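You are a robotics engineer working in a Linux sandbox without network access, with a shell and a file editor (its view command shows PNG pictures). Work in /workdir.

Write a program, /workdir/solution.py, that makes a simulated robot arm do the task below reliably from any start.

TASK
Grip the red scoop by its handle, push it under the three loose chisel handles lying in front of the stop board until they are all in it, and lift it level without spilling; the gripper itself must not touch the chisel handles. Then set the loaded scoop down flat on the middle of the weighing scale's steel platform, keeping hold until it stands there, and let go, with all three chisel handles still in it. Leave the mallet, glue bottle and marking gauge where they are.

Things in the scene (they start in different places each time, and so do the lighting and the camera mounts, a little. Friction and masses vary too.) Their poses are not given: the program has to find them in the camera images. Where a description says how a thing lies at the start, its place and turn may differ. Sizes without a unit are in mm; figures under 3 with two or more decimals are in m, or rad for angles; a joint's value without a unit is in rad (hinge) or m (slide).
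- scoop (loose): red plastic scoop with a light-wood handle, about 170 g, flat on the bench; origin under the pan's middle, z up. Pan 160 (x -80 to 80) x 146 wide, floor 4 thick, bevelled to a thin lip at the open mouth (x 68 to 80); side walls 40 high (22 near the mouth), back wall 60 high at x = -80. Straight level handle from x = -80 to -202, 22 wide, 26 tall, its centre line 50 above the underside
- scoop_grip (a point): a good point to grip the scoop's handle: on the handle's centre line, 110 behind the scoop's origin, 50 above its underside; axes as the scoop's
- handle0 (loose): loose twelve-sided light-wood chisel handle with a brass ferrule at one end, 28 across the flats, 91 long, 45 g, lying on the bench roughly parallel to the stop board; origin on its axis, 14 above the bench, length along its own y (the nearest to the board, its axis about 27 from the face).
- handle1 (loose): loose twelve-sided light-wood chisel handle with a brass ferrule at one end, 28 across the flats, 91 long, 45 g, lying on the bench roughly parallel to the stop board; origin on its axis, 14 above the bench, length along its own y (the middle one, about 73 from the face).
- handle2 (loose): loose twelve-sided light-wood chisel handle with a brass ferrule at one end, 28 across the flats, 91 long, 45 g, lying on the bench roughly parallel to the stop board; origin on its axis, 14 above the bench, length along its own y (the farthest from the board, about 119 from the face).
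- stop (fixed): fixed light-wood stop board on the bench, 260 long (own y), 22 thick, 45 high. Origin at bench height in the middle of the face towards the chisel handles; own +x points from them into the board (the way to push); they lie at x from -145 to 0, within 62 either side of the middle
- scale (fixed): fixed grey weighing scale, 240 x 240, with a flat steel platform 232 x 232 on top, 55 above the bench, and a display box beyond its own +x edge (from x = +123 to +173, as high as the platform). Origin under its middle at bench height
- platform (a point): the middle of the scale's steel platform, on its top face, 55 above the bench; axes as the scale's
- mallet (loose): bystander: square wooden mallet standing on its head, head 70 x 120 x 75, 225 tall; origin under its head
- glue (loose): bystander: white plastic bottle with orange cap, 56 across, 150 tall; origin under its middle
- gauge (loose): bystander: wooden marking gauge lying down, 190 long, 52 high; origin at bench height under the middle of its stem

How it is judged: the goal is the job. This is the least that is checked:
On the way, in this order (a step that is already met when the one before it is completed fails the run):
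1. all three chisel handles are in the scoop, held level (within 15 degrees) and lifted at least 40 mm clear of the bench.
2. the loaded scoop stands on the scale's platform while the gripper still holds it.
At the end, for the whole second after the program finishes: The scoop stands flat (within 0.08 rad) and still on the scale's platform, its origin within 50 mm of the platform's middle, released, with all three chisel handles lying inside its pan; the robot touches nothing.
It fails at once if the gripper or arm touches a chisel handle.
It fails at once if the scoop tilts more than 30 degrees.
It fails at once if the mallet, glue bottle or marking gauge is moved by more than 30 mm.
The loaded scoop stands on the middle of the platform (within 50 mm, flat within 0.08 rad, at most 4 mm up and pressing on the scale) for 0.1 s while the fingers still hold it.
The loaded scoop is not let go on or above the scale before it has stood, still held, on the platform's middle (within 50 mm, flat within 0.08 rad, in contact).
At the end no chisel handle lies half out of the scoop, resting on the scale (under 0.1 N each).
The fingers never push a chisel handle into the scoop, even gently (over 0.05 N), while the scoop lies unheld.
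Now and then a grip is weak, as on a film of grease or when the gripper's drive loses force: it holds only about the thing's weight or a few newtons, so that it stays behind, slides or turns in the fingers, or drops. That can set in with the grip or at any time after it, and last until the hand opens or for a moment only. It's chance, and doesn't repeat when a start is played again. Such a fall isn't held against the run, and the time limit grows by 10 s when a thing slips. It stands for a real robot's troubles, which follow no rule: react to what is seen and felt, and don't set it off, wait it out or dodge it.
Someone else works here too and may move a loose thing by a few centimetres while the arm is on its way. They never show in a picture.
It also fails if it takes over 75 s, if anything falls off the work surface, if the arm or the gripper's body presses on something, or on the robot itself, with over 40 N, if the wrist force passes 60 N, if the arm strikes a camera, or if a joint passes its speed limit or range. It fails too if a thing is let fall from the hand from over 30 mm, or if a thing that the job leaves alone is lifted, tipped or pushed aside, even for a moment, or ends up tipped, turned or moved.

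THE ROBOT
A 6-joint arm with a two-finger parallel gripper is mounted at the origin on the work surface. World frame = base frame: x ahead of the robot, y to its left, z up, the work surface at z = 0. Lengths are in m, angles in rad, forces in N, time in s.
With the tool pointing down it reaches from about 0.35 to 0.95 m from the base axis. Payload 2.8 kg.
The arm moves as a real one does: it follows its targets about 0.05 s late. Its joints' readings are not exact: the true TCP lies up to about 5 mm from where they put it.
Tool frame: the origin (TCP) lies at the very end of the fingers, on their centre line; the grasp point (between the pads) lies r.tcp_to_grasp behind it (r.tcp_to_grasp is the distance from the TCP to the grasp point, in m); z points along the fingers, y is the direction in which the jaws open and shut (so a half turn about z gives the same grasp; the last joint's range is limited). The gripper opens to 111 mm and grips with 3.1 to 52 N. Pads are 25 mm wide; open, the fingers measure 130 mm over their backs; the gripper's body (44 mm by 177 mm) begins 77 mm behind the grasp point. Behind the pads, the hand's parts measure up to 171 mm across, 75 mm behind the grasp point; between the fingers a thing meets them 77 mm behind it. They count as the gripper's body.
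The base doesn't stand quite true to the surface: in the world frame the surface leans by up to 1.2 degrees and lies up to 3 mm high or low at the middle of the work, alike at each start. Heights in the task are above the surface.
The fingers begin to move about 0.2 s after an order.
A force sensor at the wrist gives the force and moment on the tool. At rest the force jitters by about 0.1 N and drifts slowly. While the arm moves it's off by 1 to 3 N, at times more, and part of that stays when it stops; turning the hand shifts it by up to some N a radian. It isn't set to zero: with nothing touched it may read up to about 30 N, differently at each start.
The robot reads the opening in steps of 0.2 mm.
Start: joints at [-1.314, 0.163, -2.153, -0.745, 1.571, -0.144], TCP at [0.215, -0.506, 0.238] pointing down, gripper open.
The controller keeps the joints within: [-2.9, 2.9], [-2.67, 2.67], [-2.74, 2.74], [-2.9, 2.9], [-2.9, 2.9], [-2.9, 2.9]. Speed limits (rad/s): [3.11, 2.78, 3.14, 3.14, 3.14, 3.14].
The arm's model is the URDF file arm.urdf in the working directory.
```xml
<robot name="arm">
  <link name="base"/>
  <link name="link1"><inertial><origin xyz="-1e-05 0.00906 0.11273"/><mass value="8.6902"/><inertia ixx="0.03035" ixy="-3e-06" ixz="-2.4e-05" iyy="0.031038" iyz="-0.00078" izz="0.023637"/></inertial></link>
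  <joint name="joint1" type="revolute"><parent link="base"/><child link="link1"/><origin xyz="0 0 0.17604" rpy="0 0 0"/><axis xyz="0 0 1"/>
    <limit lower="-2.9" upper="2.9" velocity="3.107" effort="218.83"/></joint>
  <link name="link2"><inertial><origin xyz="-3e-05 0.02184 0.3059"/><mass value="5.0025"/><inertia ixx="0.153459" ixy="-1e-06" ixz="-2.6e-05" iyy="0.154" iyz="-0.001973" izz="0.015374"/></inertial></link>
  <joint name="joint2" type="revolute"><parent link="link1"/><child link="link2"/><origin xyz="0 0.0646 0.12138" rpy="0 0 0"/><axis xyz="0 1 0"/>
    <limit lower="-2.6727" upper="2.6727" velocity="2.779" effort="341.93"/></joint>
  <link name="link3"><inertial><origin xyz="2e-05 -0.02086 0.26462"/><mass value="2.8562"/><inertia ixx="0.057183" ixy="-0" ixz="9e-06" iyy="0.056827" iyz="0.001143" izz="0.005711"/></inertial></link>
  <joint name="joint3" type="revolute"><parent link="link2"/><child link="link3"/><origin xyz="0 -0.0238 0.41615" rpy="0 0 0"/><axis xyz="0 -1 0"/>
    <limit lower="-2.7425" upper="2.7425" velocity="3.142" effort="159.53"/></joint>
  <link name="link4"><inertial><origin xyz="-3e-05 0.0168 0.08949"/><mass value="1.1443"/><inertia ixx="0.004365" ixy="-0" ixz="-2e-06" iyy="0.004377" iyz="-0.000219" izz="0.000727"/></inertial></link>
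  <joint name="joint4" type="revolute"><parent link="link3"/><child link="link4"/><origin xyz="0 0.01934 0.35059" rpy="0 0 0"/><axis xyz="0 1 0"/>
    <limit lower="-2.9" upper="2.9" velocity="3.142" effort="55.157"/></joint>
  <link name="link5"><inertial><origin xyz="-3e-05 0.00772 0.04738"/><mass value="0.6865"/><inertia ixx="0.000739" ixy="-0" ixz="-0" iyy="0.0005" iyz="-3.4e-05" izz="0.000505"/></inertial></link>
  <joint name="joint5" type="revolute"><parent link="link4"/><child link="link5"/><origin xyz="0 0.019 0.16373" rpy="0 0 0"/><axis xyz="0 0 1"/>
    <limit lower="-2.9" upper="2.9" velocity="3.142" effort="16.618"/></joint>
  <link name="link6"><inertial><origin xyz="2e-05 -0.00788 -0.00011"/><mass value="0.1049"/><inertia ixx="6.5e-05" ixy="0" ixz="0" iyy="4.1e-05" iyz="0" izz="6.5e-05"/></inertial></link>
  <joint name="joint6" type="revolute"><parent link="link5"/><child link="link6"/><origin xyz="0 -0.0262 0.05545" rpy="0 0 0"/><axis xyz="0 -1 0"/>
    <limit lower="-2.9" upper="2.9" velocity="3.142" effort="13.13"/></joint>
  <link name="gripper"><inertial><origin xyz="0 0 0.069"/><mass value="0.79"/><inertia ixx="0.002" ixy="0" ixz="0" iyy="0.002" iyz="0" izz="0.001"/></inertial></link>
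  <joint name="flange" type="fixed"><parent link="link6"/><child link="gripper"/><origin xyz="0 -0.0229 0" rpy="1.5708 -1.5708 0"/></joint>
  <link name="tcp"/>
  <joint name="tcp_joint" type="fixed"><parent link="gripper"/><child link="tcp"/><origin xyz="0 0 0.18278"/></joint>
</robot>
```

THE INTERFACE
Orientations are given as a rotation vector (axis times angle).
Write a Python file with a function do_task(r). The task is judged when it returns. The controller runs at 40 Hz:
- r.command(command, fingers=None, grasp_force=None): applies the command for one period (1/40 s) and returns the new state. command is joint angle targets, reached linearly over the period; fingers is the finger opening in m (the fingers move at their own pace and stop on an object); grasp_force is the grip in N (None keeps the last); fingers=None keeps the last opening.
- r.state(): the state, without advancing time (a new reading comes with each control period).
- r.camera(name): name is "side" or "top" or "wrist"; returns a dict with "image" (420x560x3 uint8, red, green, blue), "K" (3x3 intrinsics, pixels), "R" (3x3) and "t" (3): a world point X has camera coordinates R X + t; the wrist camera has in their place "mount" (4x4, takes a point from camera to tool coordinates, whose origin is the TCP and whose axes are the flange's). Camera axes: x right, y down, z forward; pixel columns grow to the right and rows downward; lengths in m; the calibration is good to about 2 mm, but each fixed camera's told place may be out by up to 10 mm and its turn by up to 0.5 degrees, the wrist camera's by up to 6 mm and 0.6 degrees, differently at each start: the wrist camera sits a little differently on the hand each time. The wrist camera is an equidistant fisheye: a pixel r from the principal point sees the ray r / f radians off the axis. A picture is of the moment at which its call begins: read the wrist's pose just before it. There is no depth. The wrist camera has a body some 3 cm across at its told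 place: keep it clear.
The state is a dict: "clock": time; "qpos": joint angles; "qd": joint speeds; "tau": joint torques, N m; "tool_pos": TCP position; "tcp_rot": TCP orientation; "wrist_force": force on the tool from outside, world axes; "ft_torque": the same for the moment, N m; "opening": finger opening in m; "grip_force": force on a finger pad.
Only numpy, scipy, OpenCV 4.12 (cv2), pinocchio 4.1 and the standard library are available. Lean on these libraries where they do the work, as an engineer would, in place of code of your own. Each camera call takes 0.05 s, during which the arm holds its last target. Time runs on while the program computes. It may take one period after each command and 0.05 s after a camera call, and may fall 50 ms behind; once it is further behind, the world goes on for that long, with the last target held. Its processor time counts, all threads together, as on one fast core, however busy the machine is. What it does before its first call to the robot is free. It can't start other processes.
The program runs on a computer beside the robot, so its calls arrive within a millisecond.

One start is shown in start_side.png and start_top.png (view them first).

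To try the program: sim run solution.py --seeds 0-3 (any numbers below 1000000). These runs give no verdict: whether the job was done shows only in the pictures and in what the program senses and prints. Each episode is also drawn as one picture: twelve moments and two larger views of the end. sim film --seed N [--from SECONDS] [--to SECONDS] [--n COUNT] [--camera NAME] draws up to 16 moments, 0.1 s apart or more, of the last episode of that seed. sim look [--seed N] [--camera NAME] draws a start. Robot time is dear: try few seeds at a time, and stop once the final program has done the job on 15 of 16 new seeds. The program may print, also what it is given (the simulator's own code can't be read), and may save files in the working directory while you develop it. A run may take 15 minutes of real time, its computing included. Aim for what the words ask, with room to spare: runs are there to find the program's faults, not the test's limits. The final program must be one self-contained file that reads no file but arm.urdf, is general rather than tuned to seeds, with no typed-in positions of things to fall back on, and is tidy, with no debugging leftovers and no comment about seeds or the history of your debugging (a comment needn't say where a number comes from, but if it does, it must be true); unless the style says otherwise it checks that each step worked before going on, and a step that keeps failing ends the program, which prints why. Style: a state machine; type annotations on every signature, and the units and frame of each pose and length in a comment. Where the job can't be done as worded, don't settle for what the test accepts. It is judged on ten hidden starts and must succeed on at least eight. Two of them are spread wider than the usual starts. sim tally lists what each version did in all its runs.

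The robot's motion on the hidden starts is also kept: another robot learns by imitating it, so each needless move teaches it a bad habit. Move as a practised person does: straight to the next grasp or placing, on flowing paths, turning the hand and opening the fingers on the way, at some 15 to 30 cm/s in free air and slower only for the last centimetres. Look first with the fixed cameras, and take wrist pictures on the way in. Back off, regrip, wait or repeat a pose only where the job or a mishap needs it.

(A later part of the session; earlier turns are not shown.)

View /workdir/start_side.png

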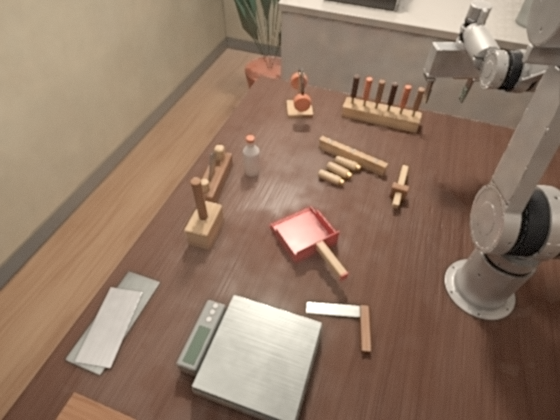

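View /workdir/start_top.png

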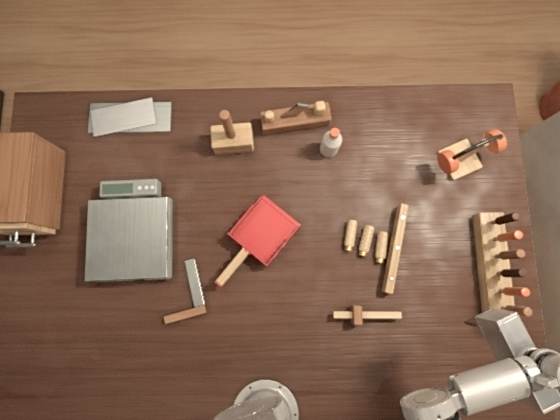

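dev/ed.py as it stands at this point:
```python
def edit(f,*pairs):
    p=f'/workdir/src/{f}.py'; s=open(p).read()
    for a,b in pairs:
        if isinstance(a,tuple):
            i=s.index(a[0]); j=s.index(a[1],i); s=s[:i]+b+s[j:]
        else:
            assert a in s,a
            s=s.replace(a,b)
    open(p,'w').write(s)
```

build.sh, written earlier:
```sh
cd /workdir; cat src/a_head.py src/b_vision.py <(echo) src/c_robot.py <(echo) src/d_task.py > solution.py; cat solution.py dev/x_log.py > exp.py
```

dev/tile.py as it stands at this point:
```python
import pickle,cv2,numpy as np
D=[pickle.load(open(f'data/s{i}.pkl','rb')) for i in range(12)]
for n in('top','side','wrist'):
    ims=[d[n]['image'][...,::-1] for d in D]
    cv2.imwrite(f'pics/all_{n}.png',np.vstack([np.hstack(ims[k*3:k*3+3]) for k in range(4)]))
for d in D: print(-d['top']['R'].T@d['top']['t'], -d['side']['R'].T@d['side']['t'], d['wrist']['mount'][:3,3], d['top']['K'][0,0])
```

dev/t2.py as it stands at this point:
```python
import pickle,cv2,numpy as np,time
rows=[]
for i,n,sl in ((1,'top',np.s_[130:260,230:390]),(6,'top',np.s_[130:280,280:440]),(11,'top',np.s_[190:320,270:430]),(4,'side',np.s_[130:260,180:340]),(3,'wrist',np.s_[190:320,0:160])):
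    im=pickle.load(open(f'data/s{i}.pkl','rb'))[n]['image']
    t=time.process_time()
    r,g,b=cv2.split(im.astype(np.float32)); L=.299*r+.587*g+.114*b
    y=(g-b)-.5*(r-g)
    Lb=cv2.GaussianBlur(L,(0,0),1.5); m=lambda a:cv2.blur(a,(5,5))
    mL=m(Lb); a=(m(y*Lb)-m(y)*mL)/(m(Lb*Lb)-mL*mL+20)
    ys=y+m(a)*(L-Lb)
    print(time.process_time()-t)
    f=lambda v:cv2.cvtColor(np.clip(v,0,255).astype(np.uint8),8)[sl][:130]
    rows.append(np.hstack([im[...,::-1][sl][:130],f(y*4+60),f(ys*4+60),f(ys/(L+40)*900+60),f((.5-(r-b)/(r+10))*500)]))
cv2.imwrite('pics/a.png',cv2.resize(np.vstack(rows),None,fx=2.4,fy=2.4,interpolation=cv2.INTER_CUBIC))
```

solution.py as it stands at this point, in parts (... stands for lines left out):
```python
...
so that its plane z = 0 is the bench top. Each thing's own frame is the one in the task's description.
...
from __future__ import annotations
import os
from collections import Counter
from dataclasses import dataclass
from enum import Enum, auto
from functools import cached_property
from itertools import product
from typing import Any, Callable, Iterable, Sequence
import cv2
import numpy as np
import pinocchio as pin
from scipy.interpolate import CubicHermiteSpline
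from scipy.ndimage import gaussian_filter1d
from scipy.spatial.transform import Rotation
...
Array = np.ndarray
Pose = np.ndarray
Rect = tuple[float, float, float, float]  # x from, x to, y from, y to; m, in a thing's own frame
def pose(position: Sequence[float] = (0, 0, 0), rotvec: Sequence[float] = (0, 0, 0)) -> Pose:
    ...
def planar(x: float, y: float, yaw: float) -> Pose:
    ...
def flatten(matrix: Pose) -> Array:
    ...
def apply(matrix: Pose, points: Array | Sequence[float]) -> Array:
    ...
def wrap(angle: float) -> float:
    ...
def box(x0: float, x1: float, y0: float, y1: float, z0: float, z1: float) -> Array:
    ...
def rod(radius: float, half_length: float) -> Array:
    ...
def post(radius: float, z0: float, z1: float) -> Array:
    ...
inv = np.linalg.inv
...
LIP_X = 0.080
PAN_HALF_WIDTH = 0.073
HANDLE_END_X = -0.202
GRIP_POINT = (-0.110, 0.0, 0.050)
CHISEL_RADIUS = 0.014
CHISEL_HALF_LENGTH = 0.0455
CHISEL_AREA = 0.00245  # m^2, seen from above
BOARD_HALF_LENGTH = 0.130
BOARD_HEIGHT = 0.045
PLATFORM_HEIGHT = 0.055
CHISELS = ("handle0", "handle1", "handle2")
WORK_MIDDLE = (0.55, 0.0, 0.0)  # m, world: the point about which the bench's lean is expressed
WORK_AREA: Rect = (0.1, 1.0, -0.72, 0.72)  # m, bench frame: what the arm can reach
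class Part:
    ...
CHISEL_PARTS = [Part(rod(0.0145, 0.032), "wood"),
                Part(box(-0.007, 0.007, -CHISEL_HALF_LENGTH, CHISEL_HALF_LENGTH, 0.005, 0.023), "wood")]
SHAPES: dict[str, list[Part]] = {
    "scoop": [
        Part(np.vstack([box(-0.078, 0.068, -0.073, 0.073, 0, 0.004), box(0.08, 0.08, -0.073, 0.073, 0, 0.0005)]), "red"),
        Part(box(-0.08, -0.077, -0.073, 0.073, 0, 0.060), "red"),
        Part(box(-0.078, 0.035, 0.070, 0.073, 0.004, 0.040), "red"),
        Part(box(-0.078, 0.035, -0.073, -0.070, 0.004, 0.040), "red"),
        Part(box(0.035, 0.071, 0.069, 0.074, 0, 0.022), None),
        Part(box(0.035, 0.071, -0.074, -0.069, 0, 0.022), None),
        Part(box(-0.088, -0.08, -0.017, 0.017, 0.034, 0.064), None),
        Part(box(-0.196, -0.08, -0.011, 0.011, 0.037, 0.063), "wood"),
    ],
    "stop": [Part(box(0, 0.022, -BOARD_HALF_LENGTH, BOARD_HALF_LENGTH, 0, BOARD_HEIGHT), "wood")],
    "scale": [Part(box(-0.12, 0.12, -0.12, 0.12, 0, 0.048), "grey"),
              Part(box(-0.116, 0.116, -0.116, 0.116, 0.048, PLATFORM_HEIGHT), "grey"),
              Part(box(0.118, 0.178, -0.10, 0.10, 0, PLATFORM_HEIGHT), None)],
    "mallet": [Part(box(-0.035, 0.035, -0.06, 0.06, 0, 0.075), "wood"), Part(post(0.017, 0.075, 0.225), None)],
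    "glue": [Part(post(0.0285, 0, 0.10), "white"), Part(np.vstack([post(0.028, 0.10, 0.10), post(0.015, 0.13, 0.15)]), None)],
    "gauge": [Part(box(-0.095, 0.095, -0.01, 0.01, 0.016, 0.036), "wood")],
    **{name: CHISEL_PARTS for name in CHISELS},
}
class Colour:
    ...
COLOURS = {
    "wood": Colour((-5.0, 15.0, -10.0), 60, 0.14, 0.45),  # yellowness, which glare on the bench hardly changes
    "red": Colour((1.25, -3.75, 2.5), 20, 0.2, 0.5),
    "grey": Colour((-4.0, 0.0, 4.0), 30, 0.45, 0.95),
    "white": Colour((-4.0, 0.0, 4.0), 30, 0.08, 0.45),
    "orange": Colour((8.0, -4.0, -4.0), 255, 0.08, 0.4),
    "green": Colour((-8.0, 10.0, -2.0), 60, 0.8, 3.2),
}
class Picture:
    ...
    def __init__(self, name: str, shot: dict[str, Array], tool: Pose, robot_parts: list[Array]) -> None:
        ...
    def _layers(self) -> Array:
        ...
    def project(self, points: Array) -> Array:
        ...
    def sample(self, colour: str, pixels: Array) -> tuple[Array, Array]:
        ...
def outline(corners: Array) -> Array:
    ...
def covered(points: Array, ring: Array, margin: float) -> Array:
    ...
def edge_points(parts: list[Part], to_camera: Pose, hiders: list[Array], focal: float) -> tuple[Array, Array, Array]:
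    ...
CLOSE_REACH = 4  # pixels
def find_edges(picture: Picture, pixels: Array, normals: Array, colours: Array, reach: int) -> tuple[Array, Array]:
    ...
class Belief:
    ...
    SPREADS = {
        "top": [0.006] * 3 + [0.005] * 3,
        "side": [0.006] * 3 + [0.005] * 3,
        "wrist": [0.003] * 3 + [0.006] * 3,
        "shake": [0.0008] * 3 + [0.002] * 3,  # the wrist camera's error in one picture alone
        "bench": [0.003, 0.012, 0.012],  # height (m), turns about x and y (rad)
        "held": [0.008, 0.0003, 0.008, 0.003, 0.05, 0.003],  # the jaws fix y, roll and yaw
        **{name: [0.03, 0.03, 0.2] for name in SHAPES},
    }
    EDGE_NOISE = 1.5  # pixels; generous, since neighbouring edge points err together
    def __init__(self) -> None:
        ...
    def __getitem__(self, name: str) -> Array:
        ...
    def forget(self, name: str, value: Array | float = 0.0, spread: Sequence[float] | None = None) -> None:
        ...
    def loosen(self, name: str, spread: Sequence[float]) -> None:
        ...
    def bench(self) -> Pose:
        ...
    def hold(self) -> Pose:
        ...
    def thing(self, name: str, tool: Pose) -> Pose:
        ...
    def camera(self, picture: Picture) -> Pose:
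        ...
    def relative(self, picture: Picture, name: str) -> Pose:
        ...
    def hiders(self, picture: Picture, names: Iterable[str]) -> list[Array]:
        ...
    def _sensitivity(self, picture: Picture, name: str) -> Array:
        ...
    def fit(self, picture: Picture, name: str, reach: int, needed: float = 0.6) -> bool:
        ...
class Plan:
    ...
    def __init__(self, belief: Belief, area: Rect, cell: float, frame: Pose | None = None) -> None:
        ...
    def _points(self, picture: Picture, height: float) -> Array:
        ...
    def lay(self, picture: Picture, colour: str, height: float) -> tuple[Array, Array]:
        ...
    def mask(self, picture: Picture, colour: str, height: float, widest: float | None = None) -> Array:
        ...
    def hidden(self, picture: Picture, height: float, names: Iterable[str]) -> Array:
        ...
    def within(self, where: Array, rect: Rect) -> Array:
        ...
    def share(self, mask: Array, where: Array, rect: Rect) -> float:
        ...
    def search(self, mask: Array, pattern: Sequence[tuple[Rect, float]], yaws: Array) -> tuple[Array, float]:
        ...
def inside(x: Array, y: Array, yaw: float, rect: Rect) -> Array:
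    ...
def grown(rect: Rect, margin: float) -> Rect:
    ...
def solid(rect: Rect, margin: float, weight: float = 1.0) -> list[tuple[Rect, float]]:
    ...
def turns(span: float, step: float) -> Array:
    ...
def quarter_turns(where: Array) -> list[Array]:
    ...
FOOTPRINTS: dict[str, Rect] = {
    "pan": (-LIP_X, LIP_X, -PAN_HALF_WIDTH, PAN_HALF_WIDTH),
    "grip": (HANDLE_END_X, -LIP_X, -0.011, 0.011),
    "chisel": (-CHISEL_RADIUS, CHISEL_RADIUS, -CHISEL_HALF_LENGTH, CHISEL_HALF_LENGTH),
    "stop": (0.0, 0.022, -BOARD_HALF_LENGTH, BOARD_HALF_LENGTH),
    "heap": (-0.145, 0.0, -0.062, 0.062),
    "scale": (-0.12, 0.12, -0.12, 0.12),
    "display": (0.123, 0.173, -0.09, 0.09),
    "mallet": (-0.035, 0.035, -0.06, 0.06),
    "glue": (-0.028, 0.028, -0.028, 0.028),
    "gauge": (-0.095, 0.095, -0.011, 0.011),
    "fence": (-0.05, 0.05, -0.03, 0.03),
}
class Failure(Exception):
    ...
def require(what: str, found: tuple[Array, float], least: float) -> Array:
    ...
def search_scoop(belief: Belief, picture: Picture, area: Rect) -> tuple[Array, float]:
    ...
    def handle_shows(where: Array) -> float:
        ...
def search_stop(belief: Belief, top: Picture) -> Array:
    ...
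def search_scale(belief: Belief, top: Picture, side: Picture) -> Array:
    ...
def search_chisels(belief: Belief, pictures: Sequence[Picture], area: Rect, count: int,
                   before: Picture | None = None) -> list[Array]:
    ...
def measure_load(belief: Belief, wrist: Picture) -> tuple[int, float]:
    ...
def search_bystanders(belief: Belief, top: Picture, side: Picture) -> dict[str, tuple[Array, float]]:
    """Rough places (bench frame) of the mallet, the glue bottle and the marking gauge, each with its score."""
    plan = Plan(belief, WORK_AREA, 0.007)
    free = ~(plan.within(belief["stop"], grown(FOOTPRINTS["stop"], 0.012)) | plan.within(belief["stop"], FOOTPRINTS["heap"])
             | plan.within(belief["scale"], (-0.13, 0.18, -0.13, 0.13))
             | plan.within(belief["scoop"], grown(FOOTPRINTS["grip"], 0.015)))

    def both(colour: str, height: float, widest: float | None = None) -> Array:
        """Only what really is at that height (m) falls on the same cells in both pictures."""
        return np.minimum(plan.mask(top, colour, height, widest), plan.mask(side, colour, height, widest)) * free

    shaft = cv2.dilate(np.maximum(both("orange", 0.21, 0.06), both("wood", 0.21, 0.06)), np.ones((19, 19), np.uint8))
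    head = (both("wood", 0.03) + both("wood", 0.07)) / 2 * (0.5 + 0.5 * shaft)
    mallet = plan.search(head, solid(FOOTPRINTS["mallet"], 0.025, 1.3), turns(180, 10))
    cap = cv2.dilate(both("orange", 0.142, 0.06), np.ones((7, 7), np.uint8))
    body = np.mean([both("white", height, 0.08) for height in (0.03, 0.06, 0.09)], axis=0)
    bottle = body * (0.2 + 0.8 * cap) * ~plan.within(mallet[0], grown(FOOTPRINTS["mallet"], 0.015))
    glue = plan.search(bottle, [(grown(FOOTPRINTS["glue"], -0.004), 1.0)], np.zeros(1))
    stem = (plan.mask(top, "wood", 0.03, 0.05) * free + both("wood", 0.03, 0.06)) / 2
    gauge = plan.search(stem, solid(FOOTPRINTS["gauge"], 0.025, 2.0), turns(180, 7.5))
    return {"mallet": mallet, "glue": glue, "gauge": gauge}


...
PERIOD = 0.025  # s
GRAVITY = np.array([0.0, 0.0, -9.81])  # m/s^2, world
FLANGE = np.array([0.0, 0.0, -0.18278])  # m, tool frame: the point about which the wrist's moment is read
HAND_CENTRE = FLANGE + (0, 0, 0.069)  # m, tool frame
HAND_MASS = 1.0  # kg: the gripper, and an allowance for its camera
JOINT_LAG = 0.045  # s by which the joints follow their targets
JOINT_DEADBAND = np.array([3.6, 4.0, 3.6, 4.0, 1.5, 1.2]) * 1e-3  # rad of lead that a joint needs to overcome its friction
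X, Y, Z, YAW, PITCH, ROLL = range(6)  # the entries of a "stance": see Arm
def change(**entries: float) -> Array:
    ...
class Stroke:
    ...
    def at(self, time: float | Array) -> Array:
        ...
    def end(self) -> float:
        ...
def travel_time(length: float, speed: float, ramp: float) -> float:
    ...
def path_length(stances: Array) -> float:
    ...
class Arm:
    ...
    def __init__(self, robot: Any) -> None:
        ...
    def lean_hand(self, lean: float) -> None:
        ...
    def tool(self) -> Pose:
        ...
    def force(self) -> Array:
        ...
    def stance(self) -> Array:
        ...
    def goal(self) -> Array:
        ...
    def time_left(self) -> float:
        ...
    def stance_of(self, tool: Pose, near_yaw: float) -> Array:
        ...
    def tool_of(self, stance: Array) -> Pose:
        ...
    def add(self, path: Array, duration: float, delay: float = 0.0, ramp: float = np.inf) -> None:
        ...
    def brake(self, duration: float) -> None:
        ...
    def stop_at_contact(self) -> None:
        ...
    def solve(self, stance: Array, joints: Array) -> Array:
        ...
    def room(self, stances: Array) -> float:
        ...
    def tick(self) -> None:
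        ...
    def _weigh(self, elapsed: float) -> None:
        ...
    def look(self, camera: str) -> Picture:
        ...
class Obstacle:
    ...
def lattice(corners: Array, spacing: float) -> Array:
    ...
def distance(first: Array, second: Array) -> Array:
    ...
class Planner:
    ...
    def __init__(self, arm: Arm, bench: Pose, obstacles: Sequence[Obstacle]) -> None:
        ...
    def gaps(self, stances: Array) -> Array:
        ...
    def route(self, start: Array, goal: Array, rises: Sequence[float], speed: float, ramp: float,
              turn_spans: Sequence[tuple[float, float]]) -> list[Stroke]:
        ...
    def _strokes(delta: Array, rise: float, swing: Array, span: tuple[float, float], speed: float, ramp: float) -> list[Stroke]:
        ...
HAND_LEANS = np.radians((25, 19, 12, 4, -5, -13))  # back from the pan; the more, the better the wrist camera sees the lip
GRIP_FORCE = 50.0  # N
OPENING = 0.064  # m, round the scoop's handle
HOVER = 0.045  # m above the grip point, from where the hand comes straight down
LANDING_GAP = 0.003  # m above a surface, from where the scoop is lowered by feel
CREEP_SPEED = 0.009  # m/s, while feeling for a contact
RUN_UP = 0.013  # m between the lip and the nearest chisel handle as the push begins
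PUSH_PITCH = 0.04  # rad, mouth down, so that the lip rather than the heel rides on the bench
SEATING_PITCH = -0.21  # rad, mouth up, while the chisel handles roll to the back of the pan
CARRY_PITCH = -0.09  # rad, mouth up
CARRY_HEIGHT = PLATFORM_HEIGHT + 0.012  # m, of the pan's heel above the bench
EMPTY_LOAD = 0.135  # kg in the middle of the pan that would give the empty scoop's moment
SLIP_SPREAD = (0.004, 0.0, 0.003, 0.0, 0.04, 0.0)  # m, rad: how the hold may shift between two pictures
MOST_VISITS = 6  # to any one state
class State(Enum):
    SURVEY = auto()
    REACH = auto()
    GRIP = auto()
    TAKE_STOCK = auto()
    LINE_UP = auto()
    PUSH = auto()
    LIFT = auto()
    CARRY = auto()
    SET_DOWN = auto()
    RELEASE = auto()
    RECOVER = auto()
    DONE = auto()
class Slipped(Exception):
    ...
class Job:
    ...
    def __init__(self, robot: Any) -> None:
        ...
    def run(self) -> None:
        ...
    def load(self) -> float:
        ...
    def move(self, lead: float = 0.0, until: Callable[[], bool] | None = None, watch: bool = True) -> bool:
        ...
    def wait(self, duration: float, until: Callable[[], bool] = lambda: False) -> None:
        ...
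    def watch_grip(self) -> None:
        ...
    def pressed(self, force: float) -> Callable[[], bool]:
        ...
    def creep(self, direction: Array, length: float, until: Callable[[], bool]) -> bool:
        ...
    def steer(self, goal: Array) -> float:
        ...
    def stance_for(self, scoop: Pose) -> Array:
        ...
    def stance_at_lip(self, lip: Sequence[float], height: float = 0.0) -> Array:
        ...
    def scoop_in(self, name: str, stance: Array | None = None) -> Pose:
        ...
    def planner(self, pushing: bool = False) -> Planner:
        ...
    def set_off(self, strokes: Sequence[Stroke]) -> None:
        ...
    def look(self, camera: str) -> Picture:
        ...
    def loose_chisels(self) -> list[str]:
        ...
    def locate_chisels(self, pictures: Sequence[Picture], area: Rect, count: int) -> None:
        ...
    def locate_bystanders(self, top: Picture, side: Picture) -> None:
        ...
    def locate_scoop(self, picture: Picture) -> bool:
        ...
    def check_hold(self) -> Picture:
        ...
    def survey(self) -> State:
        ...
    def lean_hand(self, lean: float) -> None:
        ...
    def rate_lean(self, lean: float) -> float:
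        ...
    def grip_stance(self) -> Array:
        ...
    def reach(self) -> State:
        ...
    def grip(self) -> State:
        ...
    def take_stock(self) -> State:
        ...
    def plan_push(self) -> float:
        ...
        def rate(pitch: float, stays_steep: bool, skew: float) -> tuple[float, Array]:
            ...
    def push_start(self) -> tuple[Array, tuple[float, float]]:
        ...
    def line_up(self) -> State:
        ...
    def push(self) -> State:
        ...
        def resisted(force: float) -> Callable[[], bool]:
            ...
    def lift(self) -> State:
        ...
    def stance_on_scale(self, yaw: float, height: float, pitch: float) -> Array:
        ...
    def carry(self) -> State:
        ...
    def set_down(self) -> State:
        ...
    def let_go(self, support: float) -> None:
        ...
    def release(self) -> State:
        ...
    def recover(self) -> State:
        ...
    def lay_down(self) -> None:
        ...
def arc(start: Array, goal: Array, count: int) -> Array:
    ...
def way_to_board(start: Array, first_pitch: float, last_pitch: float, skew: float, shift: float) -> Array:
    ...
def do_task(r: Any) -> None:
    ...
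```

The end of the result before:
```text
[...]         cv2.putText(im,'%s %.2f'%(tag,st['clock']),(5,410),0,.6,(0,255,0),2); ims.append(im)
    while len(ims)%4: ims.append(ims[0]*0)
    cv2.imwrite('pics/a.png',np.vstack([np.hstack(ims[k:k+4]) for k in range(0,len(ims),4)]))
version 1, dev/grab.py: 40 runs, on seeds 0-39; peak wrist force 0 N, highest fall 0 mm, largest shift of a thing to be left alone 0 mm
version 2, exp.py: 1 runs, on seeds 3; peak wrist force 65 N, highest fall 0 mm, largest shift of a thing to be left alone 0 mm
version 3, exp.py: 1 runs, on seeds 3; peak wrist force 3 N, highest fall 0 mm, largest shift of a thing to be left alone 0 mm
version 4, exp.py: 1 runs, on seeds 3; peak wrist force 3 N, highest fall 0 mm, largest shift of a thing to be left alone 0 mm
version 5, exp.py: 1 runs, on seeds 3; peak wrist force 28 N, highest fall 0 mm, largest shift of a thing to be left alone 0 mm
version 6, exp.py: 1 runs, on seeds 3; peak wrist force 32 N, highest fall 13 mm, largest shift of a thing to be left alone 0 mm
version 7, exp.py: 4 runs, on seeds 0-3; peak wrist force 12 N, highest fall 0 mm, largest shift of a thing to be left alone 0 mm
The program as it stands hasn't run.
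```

```bash
cd /workdir; sed -n 232,312p src/b_vision.py; sed -n 293,320p src/d_task.py
```

View /workdir/start_top.png

View /workdir/start_side.png

```text
        return pose(np.add(WORK_MIDDLE, (0, 0, height)), (about_x, about_y, 0)) @ pose(np.negative(WORK_MIDDLE))

    def hold(self) -> Pose:
        """Scoop to tool, while it is held."""
        shift, turn = np.split(self["held"], 2)
        return self.intended_hold @ pose(GRIP_POINT + shift, turn) @ pose(np.negative(GRIP_POINT))

    def thing(self, name: str, tool: Pose) -> Pose:
        """A thing's frame to world, with the tool at the given world pose."""
        if name == "scoop" and self.holding:
            return tool @ self.hold()
        return self.bench() @ planar(*self[name]) @ pose((0, 0, self.scoop_support if name == "scoop" else 0))

    def camera(self, picture: Picture) -> Pose:
        """Camera frame to world."""
        error = self[picture.name] + (self["shake"] if picture.name == "wrist" else 0)
        return picture.told @ pose(error[:3], error[3:])

    def relative(self, picture: Picture, name: str) -> Pose:
        """A thing's frame to the camera's."""
        return inv(self.camera(picture)) @ self.thing(name, picture.tool)

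    def hiders(self, picture: Picture, names: Iterable[str]) -> list[Array]:
        """Silhouettes (m, camera frame) of the robot and of the named things."""
        to_camera = inv(self.camera(picture))
        pieces = [apply(to_camera, corners) for corners in picture.robot_parts]
        for name in names:
            relative = self.relative(picture, name)
            pieces += [apply(relative, part.corners) for part in SHAPES[name]]
        return [outline(piece) for piece in pieces if piece[:, 2].max() > 0.02]

    def _sensitivity(self, picture: Picture, name: str) -> Array:
        """Derivative by the state of the thing's shift (m) and turn (rad) in the camera's frame."""
        own = ["held"] if name == "scoop" and self.holding else ["bench", name]
        back = inv(self.relative(picture, name))
        jacobian = np.zeros((6, len(self.mean)))
        for index in np.concatenate([self.slots[entry] for entry in [picture.name, "shake", *own]]):
            self.mean[index] += 1e-6
            change = self.relative(picture, name) @ back
            self.mean[index] -= 1e-6
            jacobian[:, index] = np.r_[change[:3, 3], change[2, 1], change[0, 2], change[1, 0]] / 1e-6
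        return jacobian

    def fit(self, picture: Picture, name: str, reach: int, needed: float = 0.6) -> bool:
        """Fit a thing's silhouette to the picture, searching `reach` pixels to either side of it.

        The belief changes only if at least the share `needed` of the silhouette in view then lies on edges.
        """
        focal = picture.intrinsics[0, 0]
        hiders = self.hiders(picture, [] if name == "scoop" else sorted(self.placed - {name}))  # red shows against all
        prior, information = self.mean.copy(), inv(self.covariance)
        close = min(reach, CLOSE_REACH)
        reaches = [reach, reach, max(reach // 2, close), max(reach // 4, close), close, close]
        for round_number, reach in enumerate(reaches):
            relative = self.relative(picture, name)
            if relative[2, 3] < 0.1:
                break
            if round_number % 3 == 0:
                points, directions, colours = edge_points(SHAPES[name], relative, hiders, focal)
                sensitivity = self._sensitivity(picture, name)
            if len(points) < 8:
                break
            seen = apply(relative, points)
            pixels = picture.project(seen)
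            slopes = np.stack([picture.project(seen + 1e-5 * axis) - pixels for axis in np.eye(3)], axis=2) / 1e-5
            along = np.einsum("nij,nj->ni", slopes, directions @ relative[:3, :3].T)
            normals = np.column_stack([along[:, 1], -along[:, 0]]) / np.linalg.norm(along, axis=1)[:, None]
            offsets, in_view = find_edges(picture, pixels, normals, colours, reach)
            found = np.isfinite(offsets)
            if found.sum() < 8:
                break
            by_shift = np.einsum("ni,nij->nj", normals, slopes)[found]
            jacobian = np.hstack([by_shift, np.cross(seen[found], by_shift)]) @ sensitivity
            step = np.zeros(len(prior))
            for tolerance in (reach, reach / 2, max(reach / 5, 1.0)):
                weights = (1 + ((offsets[found] - jacobian @ step) / tolerance) ** 2) ** -2 / self.EDGE_NOISE ** 2
                posterior = information + jacobian.T @ (jacobian * weights[:, None])
                step = np.linalg.solve(posterior, jacobian.T @ (weights * offsets[found]) + information @ (prior - self.mean))
            self.mean += step
        else:
            if (np.abs(offsets[in_view]) < 1.5).sum() >= max(needed * in_view.sum(), 8):
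            raise Slipped("the fingers did not close on its handle")
        return State.TAKE_STOCK

    def take_stock(self) -> State:
        """See how many chisel handles are in the pan and where the others lie, and choose what to do about them."""
        wrist = self.check_hold()
        top, self.top = self.top or self.look("top"), None
        missing = len(CHISELS) - measure_load(self.belief, wrist)[0]
        if missing <= 0:
            self.belief.placed -= set(CHISELS)
            return State.LIFT
        self.locate_chisels([top, wrist], grown(FOOTPRINTS["heap"], 0.06), missing)
        if len(self.loose_chisels()) < missing:
            self.locate_chisels([top, wrist], (-0.75, 0.02, -0.45, 0.45), missing)
        for name in ("mallet", "glue"):
            self.belief.fit(wrist, name, 8)
        self.plan_push()
        if self.planner(pushing=True).gaps(np.array([self.stance_at_lip(lip) for lip in self.lip_way[::3]])).min() < 0.001:
            raise Failure("there is no room for the scoop behind the chisel handles")
        return State.LINE_UP

    def plan_push(self) -> float:
        """Choose the plainest way to the board that passes the other things; returns the gap less that wanted (m).

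        A steeper scoop lifts its handle and the hand over what stands behind; one that starts askew swings them past it.
        """
        planner, (start, shifts) = self.planner(pushing=True), self.push_start()
```

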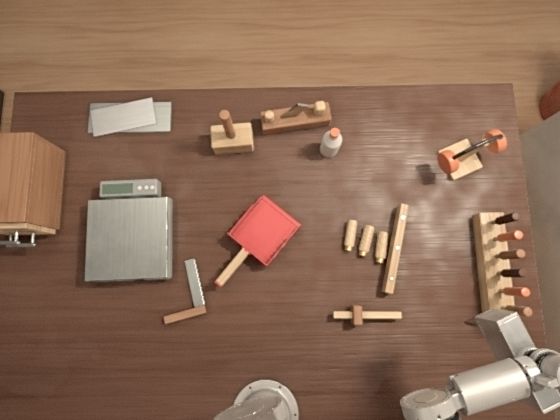

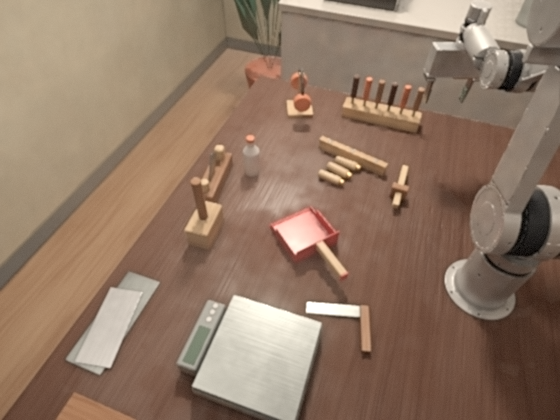

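```bash
cd /workdir; cat > dev/t4.py <<'E'
import sys; sys.path[:0]=['dev','.']
import numpy as np,pickle,cv2
import solution as S
class R:
    tcp_to_grasp=.0115
    def __init__(s,d): s.d=d
    def state(s): return s.d['state']
    def camera(s,n): return s.d[n]
T=[]
for i in eval(sys.argv[1]):
    d=pickle.load(open(f'data/s{i}.pkl','rb')); J=S.Job(R(d)); J.survey(); b=J.belief
    top,side=J.look('top'),J.look('side'); p=S.Plan(b,S.WORK_AREA,.007)
    both=lambda c,h,w=None: np.minimum(p.mask(top,c,h,w),p.mask(side,c,h,w))
    rgb=cv2.remap(top.image,top.project(p._points(top,.05)).astype(np.float32),None,1)[...,::-1]
    rgb2=cv2.remap(side.image,side.project(p._points(side,.05)).astype(np.float32),None,1)[...,::-1]
    g=lambda m: np.dstack([(m*255).astype(np.uint8)]*3)
    row=np.hstack([rgb,rgb2,g(both('wood',.03)),g(both('wood',.07)),g(both('orange',.21,.06)),g(both('wood',.21,.06)),g(p.mask(top,'grey',.055)),g(p.mask(side,'grey',.055)),g(p.mask(top,'green',.055)),g(p.mask(side,'green',.055))]).copy()
    cv2.putText(row,str(i),(5,20),0,.6,(0,255,0),2); T.append(cv2.resize(row,None,fx=1.5,fy=1.5))
cv2.imwrite('pics/a.png',np.vstack(T))
E
bash dev/build.sh; python dev/t4.py "[9,13,14,37,34]"
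```

View /workdir/pics/a.png

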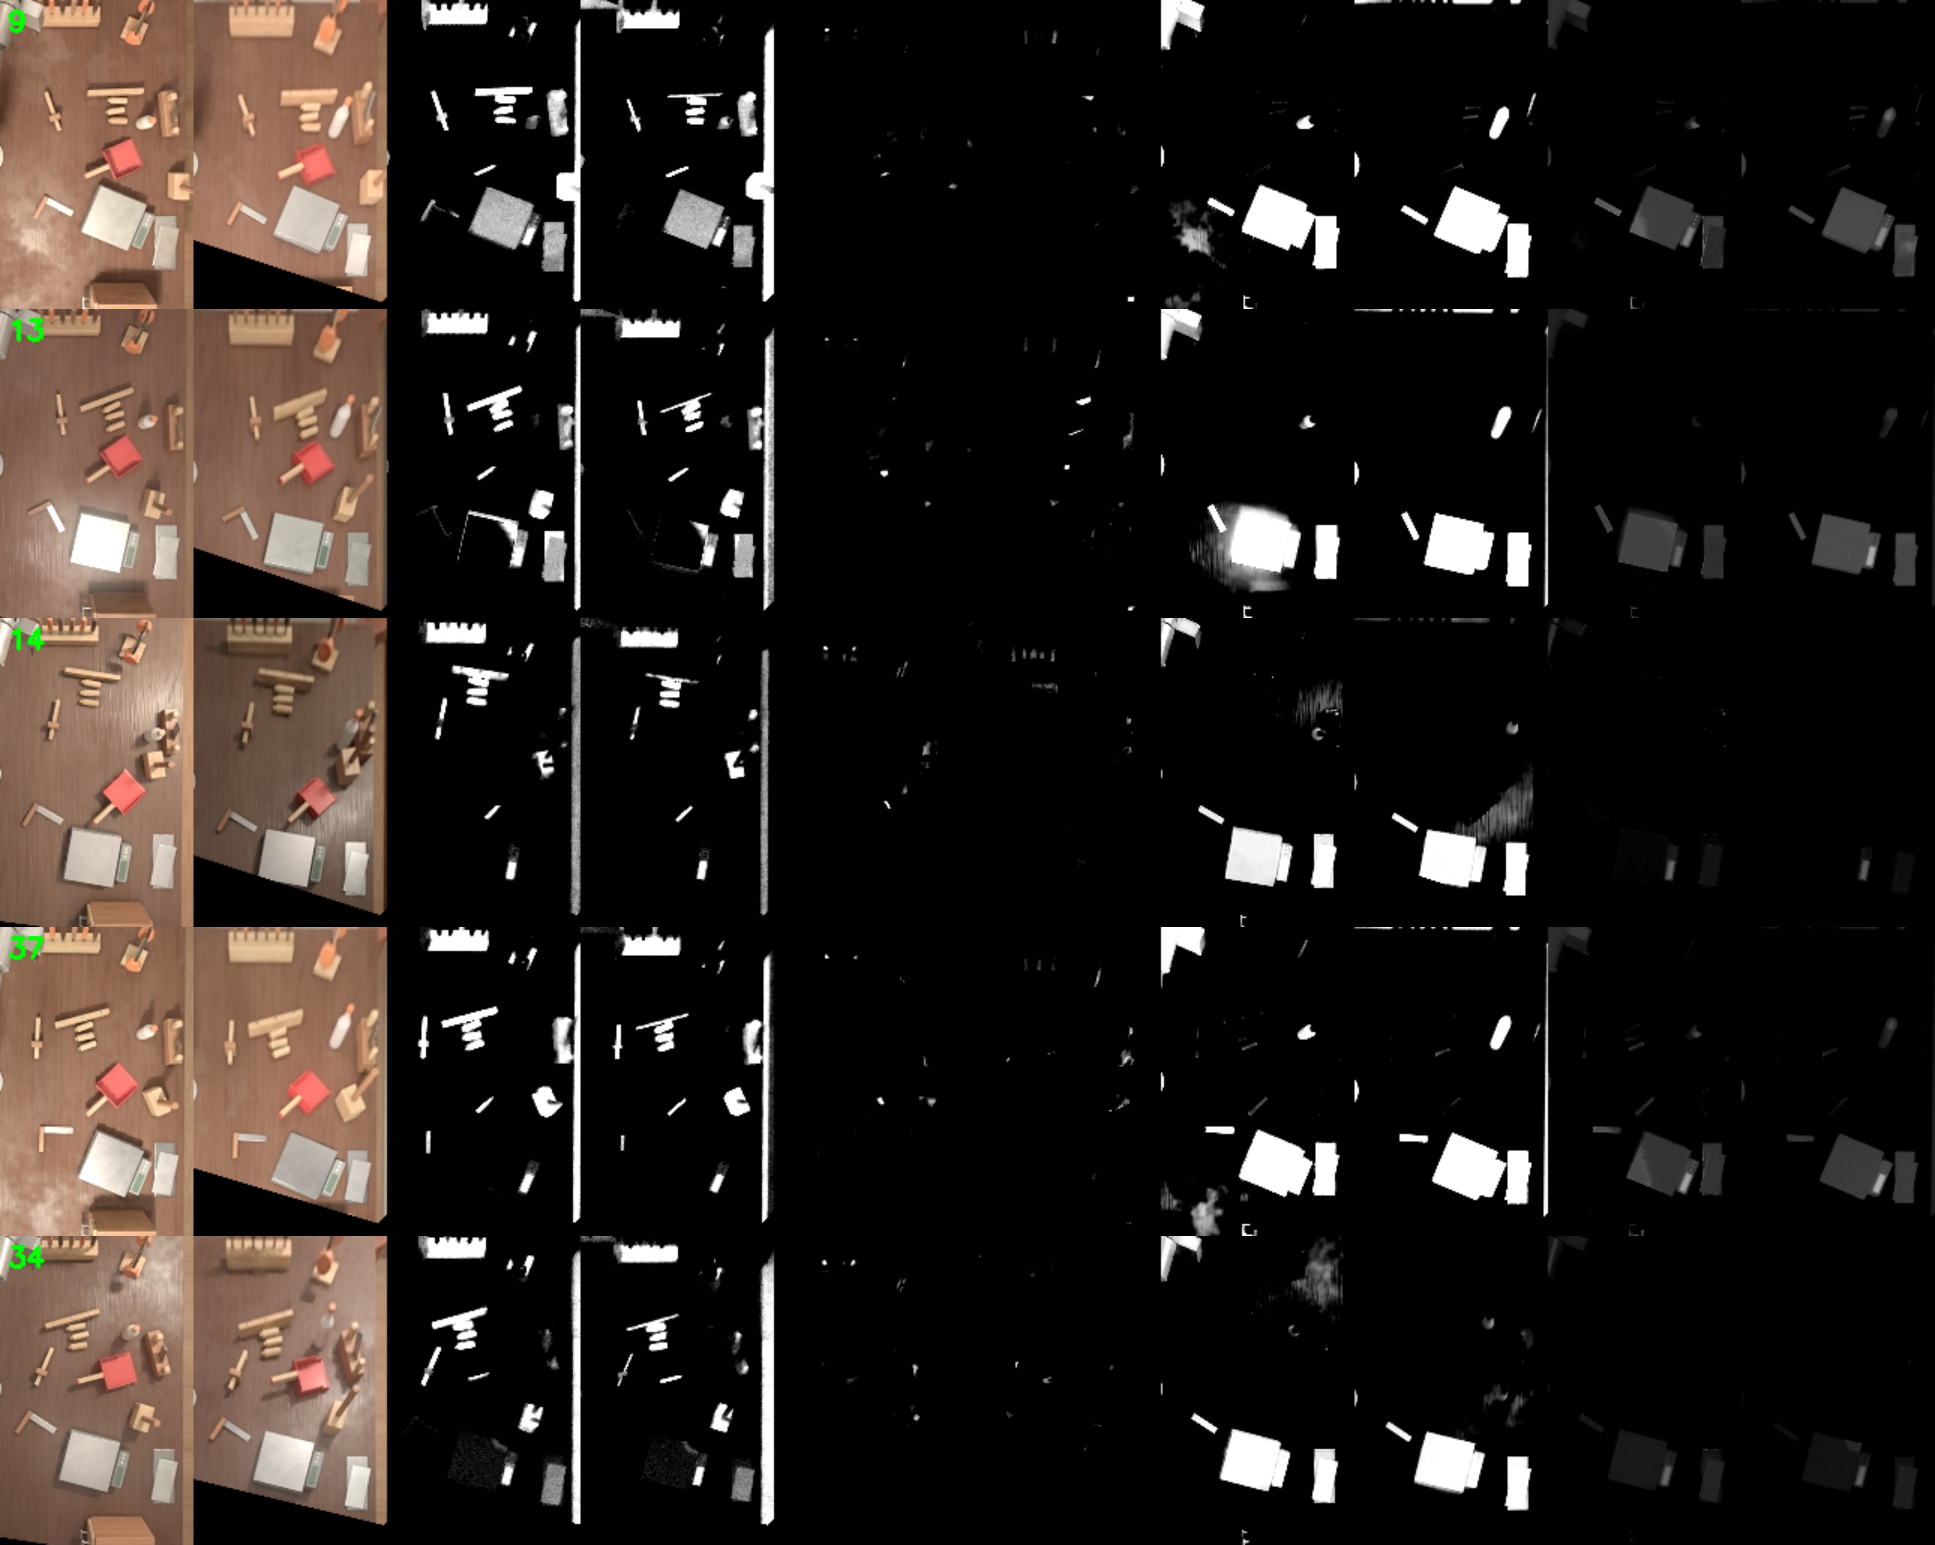

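```bash
cd /workdir; python - <<'E'
import sys; sys.path.insert(0,'dev')
from ed import edit
edit('b_vision',(('    shaft = cv2.dilate','    cap = cv2'),'''    head = cv2.morphologyEx((both("wood", 0.03) + both("wood", 0.07)) / 2, cv2.MORPH_CLOSE, np.ones((5, 5), np.uint8))
    mallet = plan.search(head, solid(FOOTPRINTS["mallet"], 0.025), turns(180, 10))
'''))
E
bash dev/build.sh; cat > dev/t5.py <<'E'
import sys; sys.path[:0]=['dev','.']
import numpy as np,pickle,cv2,copy
import solution as S
np.set_printoptions(precision=2,suppress=True,linewidth=220)
class R:
    tcp_to_grasp=.0115
    def __init__(s,d): s.d=d
    def state(s): return s.d['state']
    def camera(s,n): return s.d[n]
fe=S.find_edges; last=[0]
def f2(*a):
    o,v=fe(*a); last[0]=(np.abs(o[v])<1.5).mean(); return o,v
S.find_edges=f2
for i in range(40):
    d=pickle.load(open(f'data/s{i}.pkl','rb')); J=S.Job(R(d)); J.survey(); b=J.belief
    top,side=J.look('top'),J.look('side'); p=S.Plan(b,S.WORK_AREA,.007)
    free=~(p.within(b["stop"], S.grown(S.FOOTPRINTS["stop"], 0.012)) | p.within(b["stop"], S.FOOTPRINTS["heap"])| p.within(b["scale"], (-0.13, 0.18, -0.13, 0.13)))
    both=lambda c,h,w=None: np.minimum(p.mask(top,c,h,w),p.mask(side,c,h,w))*free
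    head=cv2.morphologyEx((both("wood", 0.03) + both("wood", 0.07)) / 2, cv2.MORPH_CLOSE, np.ones((5, 5), np.uint8))
    out=[]
    for k in range(3):
        w,sc=p.search(head,S.solid(S.FOOTPRINTS['mallet'],.025),S.turns(180,10))
        c=copy.deepcopy(b); c.forget('mallet',w,(.008,.008,.2)); sh=[]
        for pic in(top,side): last[0]=0; c.fit(pic,'mallet',5,.0); sh.append(last[0])
        out.append('%s sc%.2f fit %s'%(w[:2],sc,np.array(sh)))
        head=head*(np.hypot(p.x-w[0],p.y-w[1])>.09).astype(np.float32)
    print(i,*out,sep=' | ')
E
OMP_NUM_THREADS=1 python dev/t5.py
```

```text
0 | [0.75 0.12] sc0.78 fit [0.72 1.  ] | [ 0.5  -0.63] sc0.47 fit [0.18 0.47] | [ 0.35 -0.63] sc0.59 fit [0.08 0.17]
1 | [0.76 0.17] sc0.73 fit [0.8  0.64] | [ 0.48 -0.61] sc0.51 fit [0.26 0.4 ] | [ 0.33 -0.61] sc0.60 fit [0.03 0.2 ]
2 | [0.8  0.18] sc0.66 fit [0.83 0.84] | [ 0.5  -0.64] sc0.49 fit [0.29 0.4 ] | [ 0.36 -0.64] sc0.55 fit [0.33 0.13]
3 | [0.79 0.15] sc0.73 fit [0.81 0.89] | [ 0.5  -0.64] sc0.45 fit [0.38 0.3 ] | [ 0.34 -0.64] sc0.52 fit [0.03 0.3 ]
4 | [0.74 0.14] sc0.85 fit [0.97 0.92] | [ 0.49 -0.63] sc0.50 fit [0.31 0.23] | [ 0.34 -0.63] sc0.57 fit [0.   0.07]
5 | [0.82 0.09] sc0.69 fit [1.   0.79] | [ 0.49 -0.63] sc0.46 fit [0.23 0.3 ] | [ 0.34 -0.63] sc0.57 fit [0.   0.23]
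6 | [0.78 0.1 ] sc0.79 fit [0.92 0.94] | [ 0.33 -0.63] sc0.49 fit [0.  0.3] | [ 0.48 -0.63] sc0.60 fit [0.18 0.43]
7 | [0.75 0.15] sc0.82 fit [0.83 0.73] | [ 0.5  -0.64] sc0.45 fit [0.35 0.27] | [ 0.35 -0.64] sc0.56 fit [0.31 0.17]
8 | [0.73 0.11] sc0.67 fit [0.91 0.91] | [ 0.49 -0.64] sc0.47 fit [0.32 0.33] | [ 0.33 -0.64] sc0.55 fit [0.03 0.33]
9 | [0.92 0.15] sc0.51 fit [0.71 0.81] | [ 0.87 -0.24] sc0.49 fit [0.34 0.16] | [ 0.5  -0.63] sc0.48 fit [0.29 0.33]
10 | [0.78 0.13] sc0.66 fit [1.   0.88] | [ 0.52 -0.64] sc0.50 fit [0.27 0.32] | [ 0.39 -0.64] sc0.47 fit [0.   0.07]
11 | [0.78 0.14] sc0.73 fit [1.   0.83] | [ 0.48 -0.64] sc0.43 fit [0.29 0.24] | [ 0.33 -0.64] sc0.54 fit [0.03 0.2 ]
12 | [0.8  0.12] sc0.78 fit [0.92 0.85] | [ 0.34 -0.62] sc0.47 fit [0.03 0.4 ] | [ 0.49 -0.62] sc0.60 fit [0.29 0.37]
13 | [0.81 0.18] sc0.68 fit [0.78 0.81] | [ 0.5  -0.63] sc0.50 fit [0.24 0.47] | [ 0.35 -0.64] sc0.57 fit [0.2 0. ]
14 | [ 0.82 -0.04] sc0.62 fit [0.61 0.45] | [ 0.5  -0.63] sc0.47 fit [0.3 0.3] | [ 0.35 -0.62] sc0.58 fit [0.03 0.23]
15 | [0.79 0.15] sc0.71 fit [0.83 0.5 ] | [ 0.5  -0.63] sc0.49 fit [0.33 0.43] | [ 0.35 -0.63] sc0.58 fit [0.   0.13]
16 | [0.73 0.14] sc0.69 fit [1.   0.87] | [ 0.49 -0.65] sc0.50 fit [0.3  0.23] | [ 0.34 -0.64] sc0.62 fit [0.07 0.07]
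17 | [0.75 0.12] sc0.71 fit [0.83 0.87] | [ 0.48 -0.62] sc0.49 fit [0.24 0.37] | [ 0.33 -0.62] sc0.62 fit [0.   0.47]
18 | [0.87 0.15] sc0.63 fit [0.81 0.97] | [ 0.5  -0.62] sc0.49 fit [0.23 0.37] | [ 0.35 -0.62] sc0.60 fit [0.09 0.23]
19 | [0.81 0.15] sc0.73 fit [0.94 0.77] | [ 0.5  -0.63] sc0.49 fit [0.28 0.23] | [ 0.35 -0.63] sc0.61 fit [0.03 0.4 ]
20 | [0.74 0.12] sc0.70 fit [1.   0.81] | [ 0.5  -0.64] sc0.49 fit [0.35 0.3 ] | [ 0.34 -0.64] sc0.61 fit [0.   0.33]
21 | [0.81 0.12] sc0.69 fit [0.81 0.83] | [ 0.52 -0.64] sc0.47 fit [0.21 0.3 ] | [ 0.37 -0.63] sc0.47 fit [0.21 0.07]
22 | [0.83 0.1 ] sc0.67 fit [0.75 0.74] | [ 0.49 -0.64] sc0.48 fit [0.36 0.33] | [ 0.34 -0.64] sc0.59 fit [0.   0.23]
23 | [0.8  0.13] sc0.64 fit [0.86 0.64] | [ 0.5  -0.64] sc0.50 fit [0.35 0.3 ] | [ 0.34 -0.64] sc0.57 fit [0.31 0.  ]
24 | [0.78 0.12] sc0.64 fit [0.89 0.89] | [ 0.85 -0.08] sc0.54 fit [0.19 0.3 ] | [ 0.51 -0.64] sc0.49 fit [0.24 0.21]
25 | [0.81 0.14] sc0.63 fit [0.8  0.54] | [ 0.49 -0.64] sc0.41 fit [0.27 0.27] | [ 0.34 -0.64] sc0.45 fit [0. 0.]
26 | [0.75 0.08] sc0.70 fit [0.88 0.86] | [ 0.5  -0.64] sc0.47 fit [0.24 0.33] | [ 0.35 -0.63] sc0.48 fit [0.26 0.1 ]
27 | [0.83 0.12] sc0.78 fit [0.83 0.72] | [ 0.5  -0.64] sc0.48 fit [0.24 0.33] | [ 0.36 -0.64] sc0.60 fit [0.03 0.03]
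28 | [0.75 0.14] sc0.69 fit [0.83 0.67] | [ 0.5  -0.63] sc0.49 fit [0.38 0.27] | [ 0.34 -0.63] sc0.59 fit [0.   0.13]
29 | [0.83 0.09] sc0.66 fit [0.61 0.92] | [ 0.5  -0.62] sc0.49 fit [0.28 0.43] | [ 0.35 -0.62] sc0.54 fit [0.03 0.19]
30 | [0.78 0.08] sc0.79 fit [0.97 0.89] | [ 0.49 -0.64] sc0.47 fit [0.37 0.3 ] | [ 0.34 -0.64] sc0.58 fit [0.3  0.07]
31 | [0.81 0.16] sc0.69 fit [0.91 0.95] | [ 0.5  -0.63] sc0.50 fit [0.32 0.23] | [ 0.36 -0.63] sc0.63 fit [0.32 0.07]
32 | [0.81 0.12] sc0.74 fit [0.91 0.82] | [ 0.5  -0.61] sc0.49 fit [0.28 0.5 ] | [ 0.34 -0.61] sc0.58 fit [0.06 0.27]
33 | [0.8  0.16] sc0.68 fit [0.86 0.87] | [ 0.49 -0.64] sc0.49 fit [0.31 0.3 ] | [ 0.33 -0.64] sc0.56 fit [0.   0.43]
34 | [0.76 0.13] sc0.76 fit [0.97 0.51] | [ 0.5  -0.64] sc0.50 fit [0.32 0.37] | [ 0.34 -0.64] sc0.57 fit [0.03 0.17]
35 | [0.79 0.12] sc0.81 fit [0.81 0.97] | [ 0.5  -0.63] sc0.48 fit [0.17 0.33] | [ 0.34 -0.63] sc0.59 fit [0.03 0.23]
36 | [0.74 0.08] sc0.70 fit [0.77 0.89] | [ 0.5  -0.64] sc0.47 fit [0.34 0.23] | [ 0.34 -0.64] sc0.50 fit [0.03 0.1 ]
37 | [0.82 0.1 ] sc0.64 fit [0.85 0.95] | [ 0.5  -0.64] sc0.47 fit [0.35 0.23] | [ 0.36 -0.64] sc0.60 fit [0.29 0.  ]
38 | [0.79 0.09] sc0.67 fit [0.97 0.56] | [ 0.5  -0.63] sc0.49 fit [0.3  0.37] | [ 0.36 -0.63] sc0.59 fit [0.21 0.2 ]
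39 | [0.75 0.13] sc0.68 fit [0.86 0.39] | [ 0.5  -0.64] sc0.50 fit [0.35 0.31] | [ 0.34 -0.64] sc0.54 fit [0.03 0.2 ]
```

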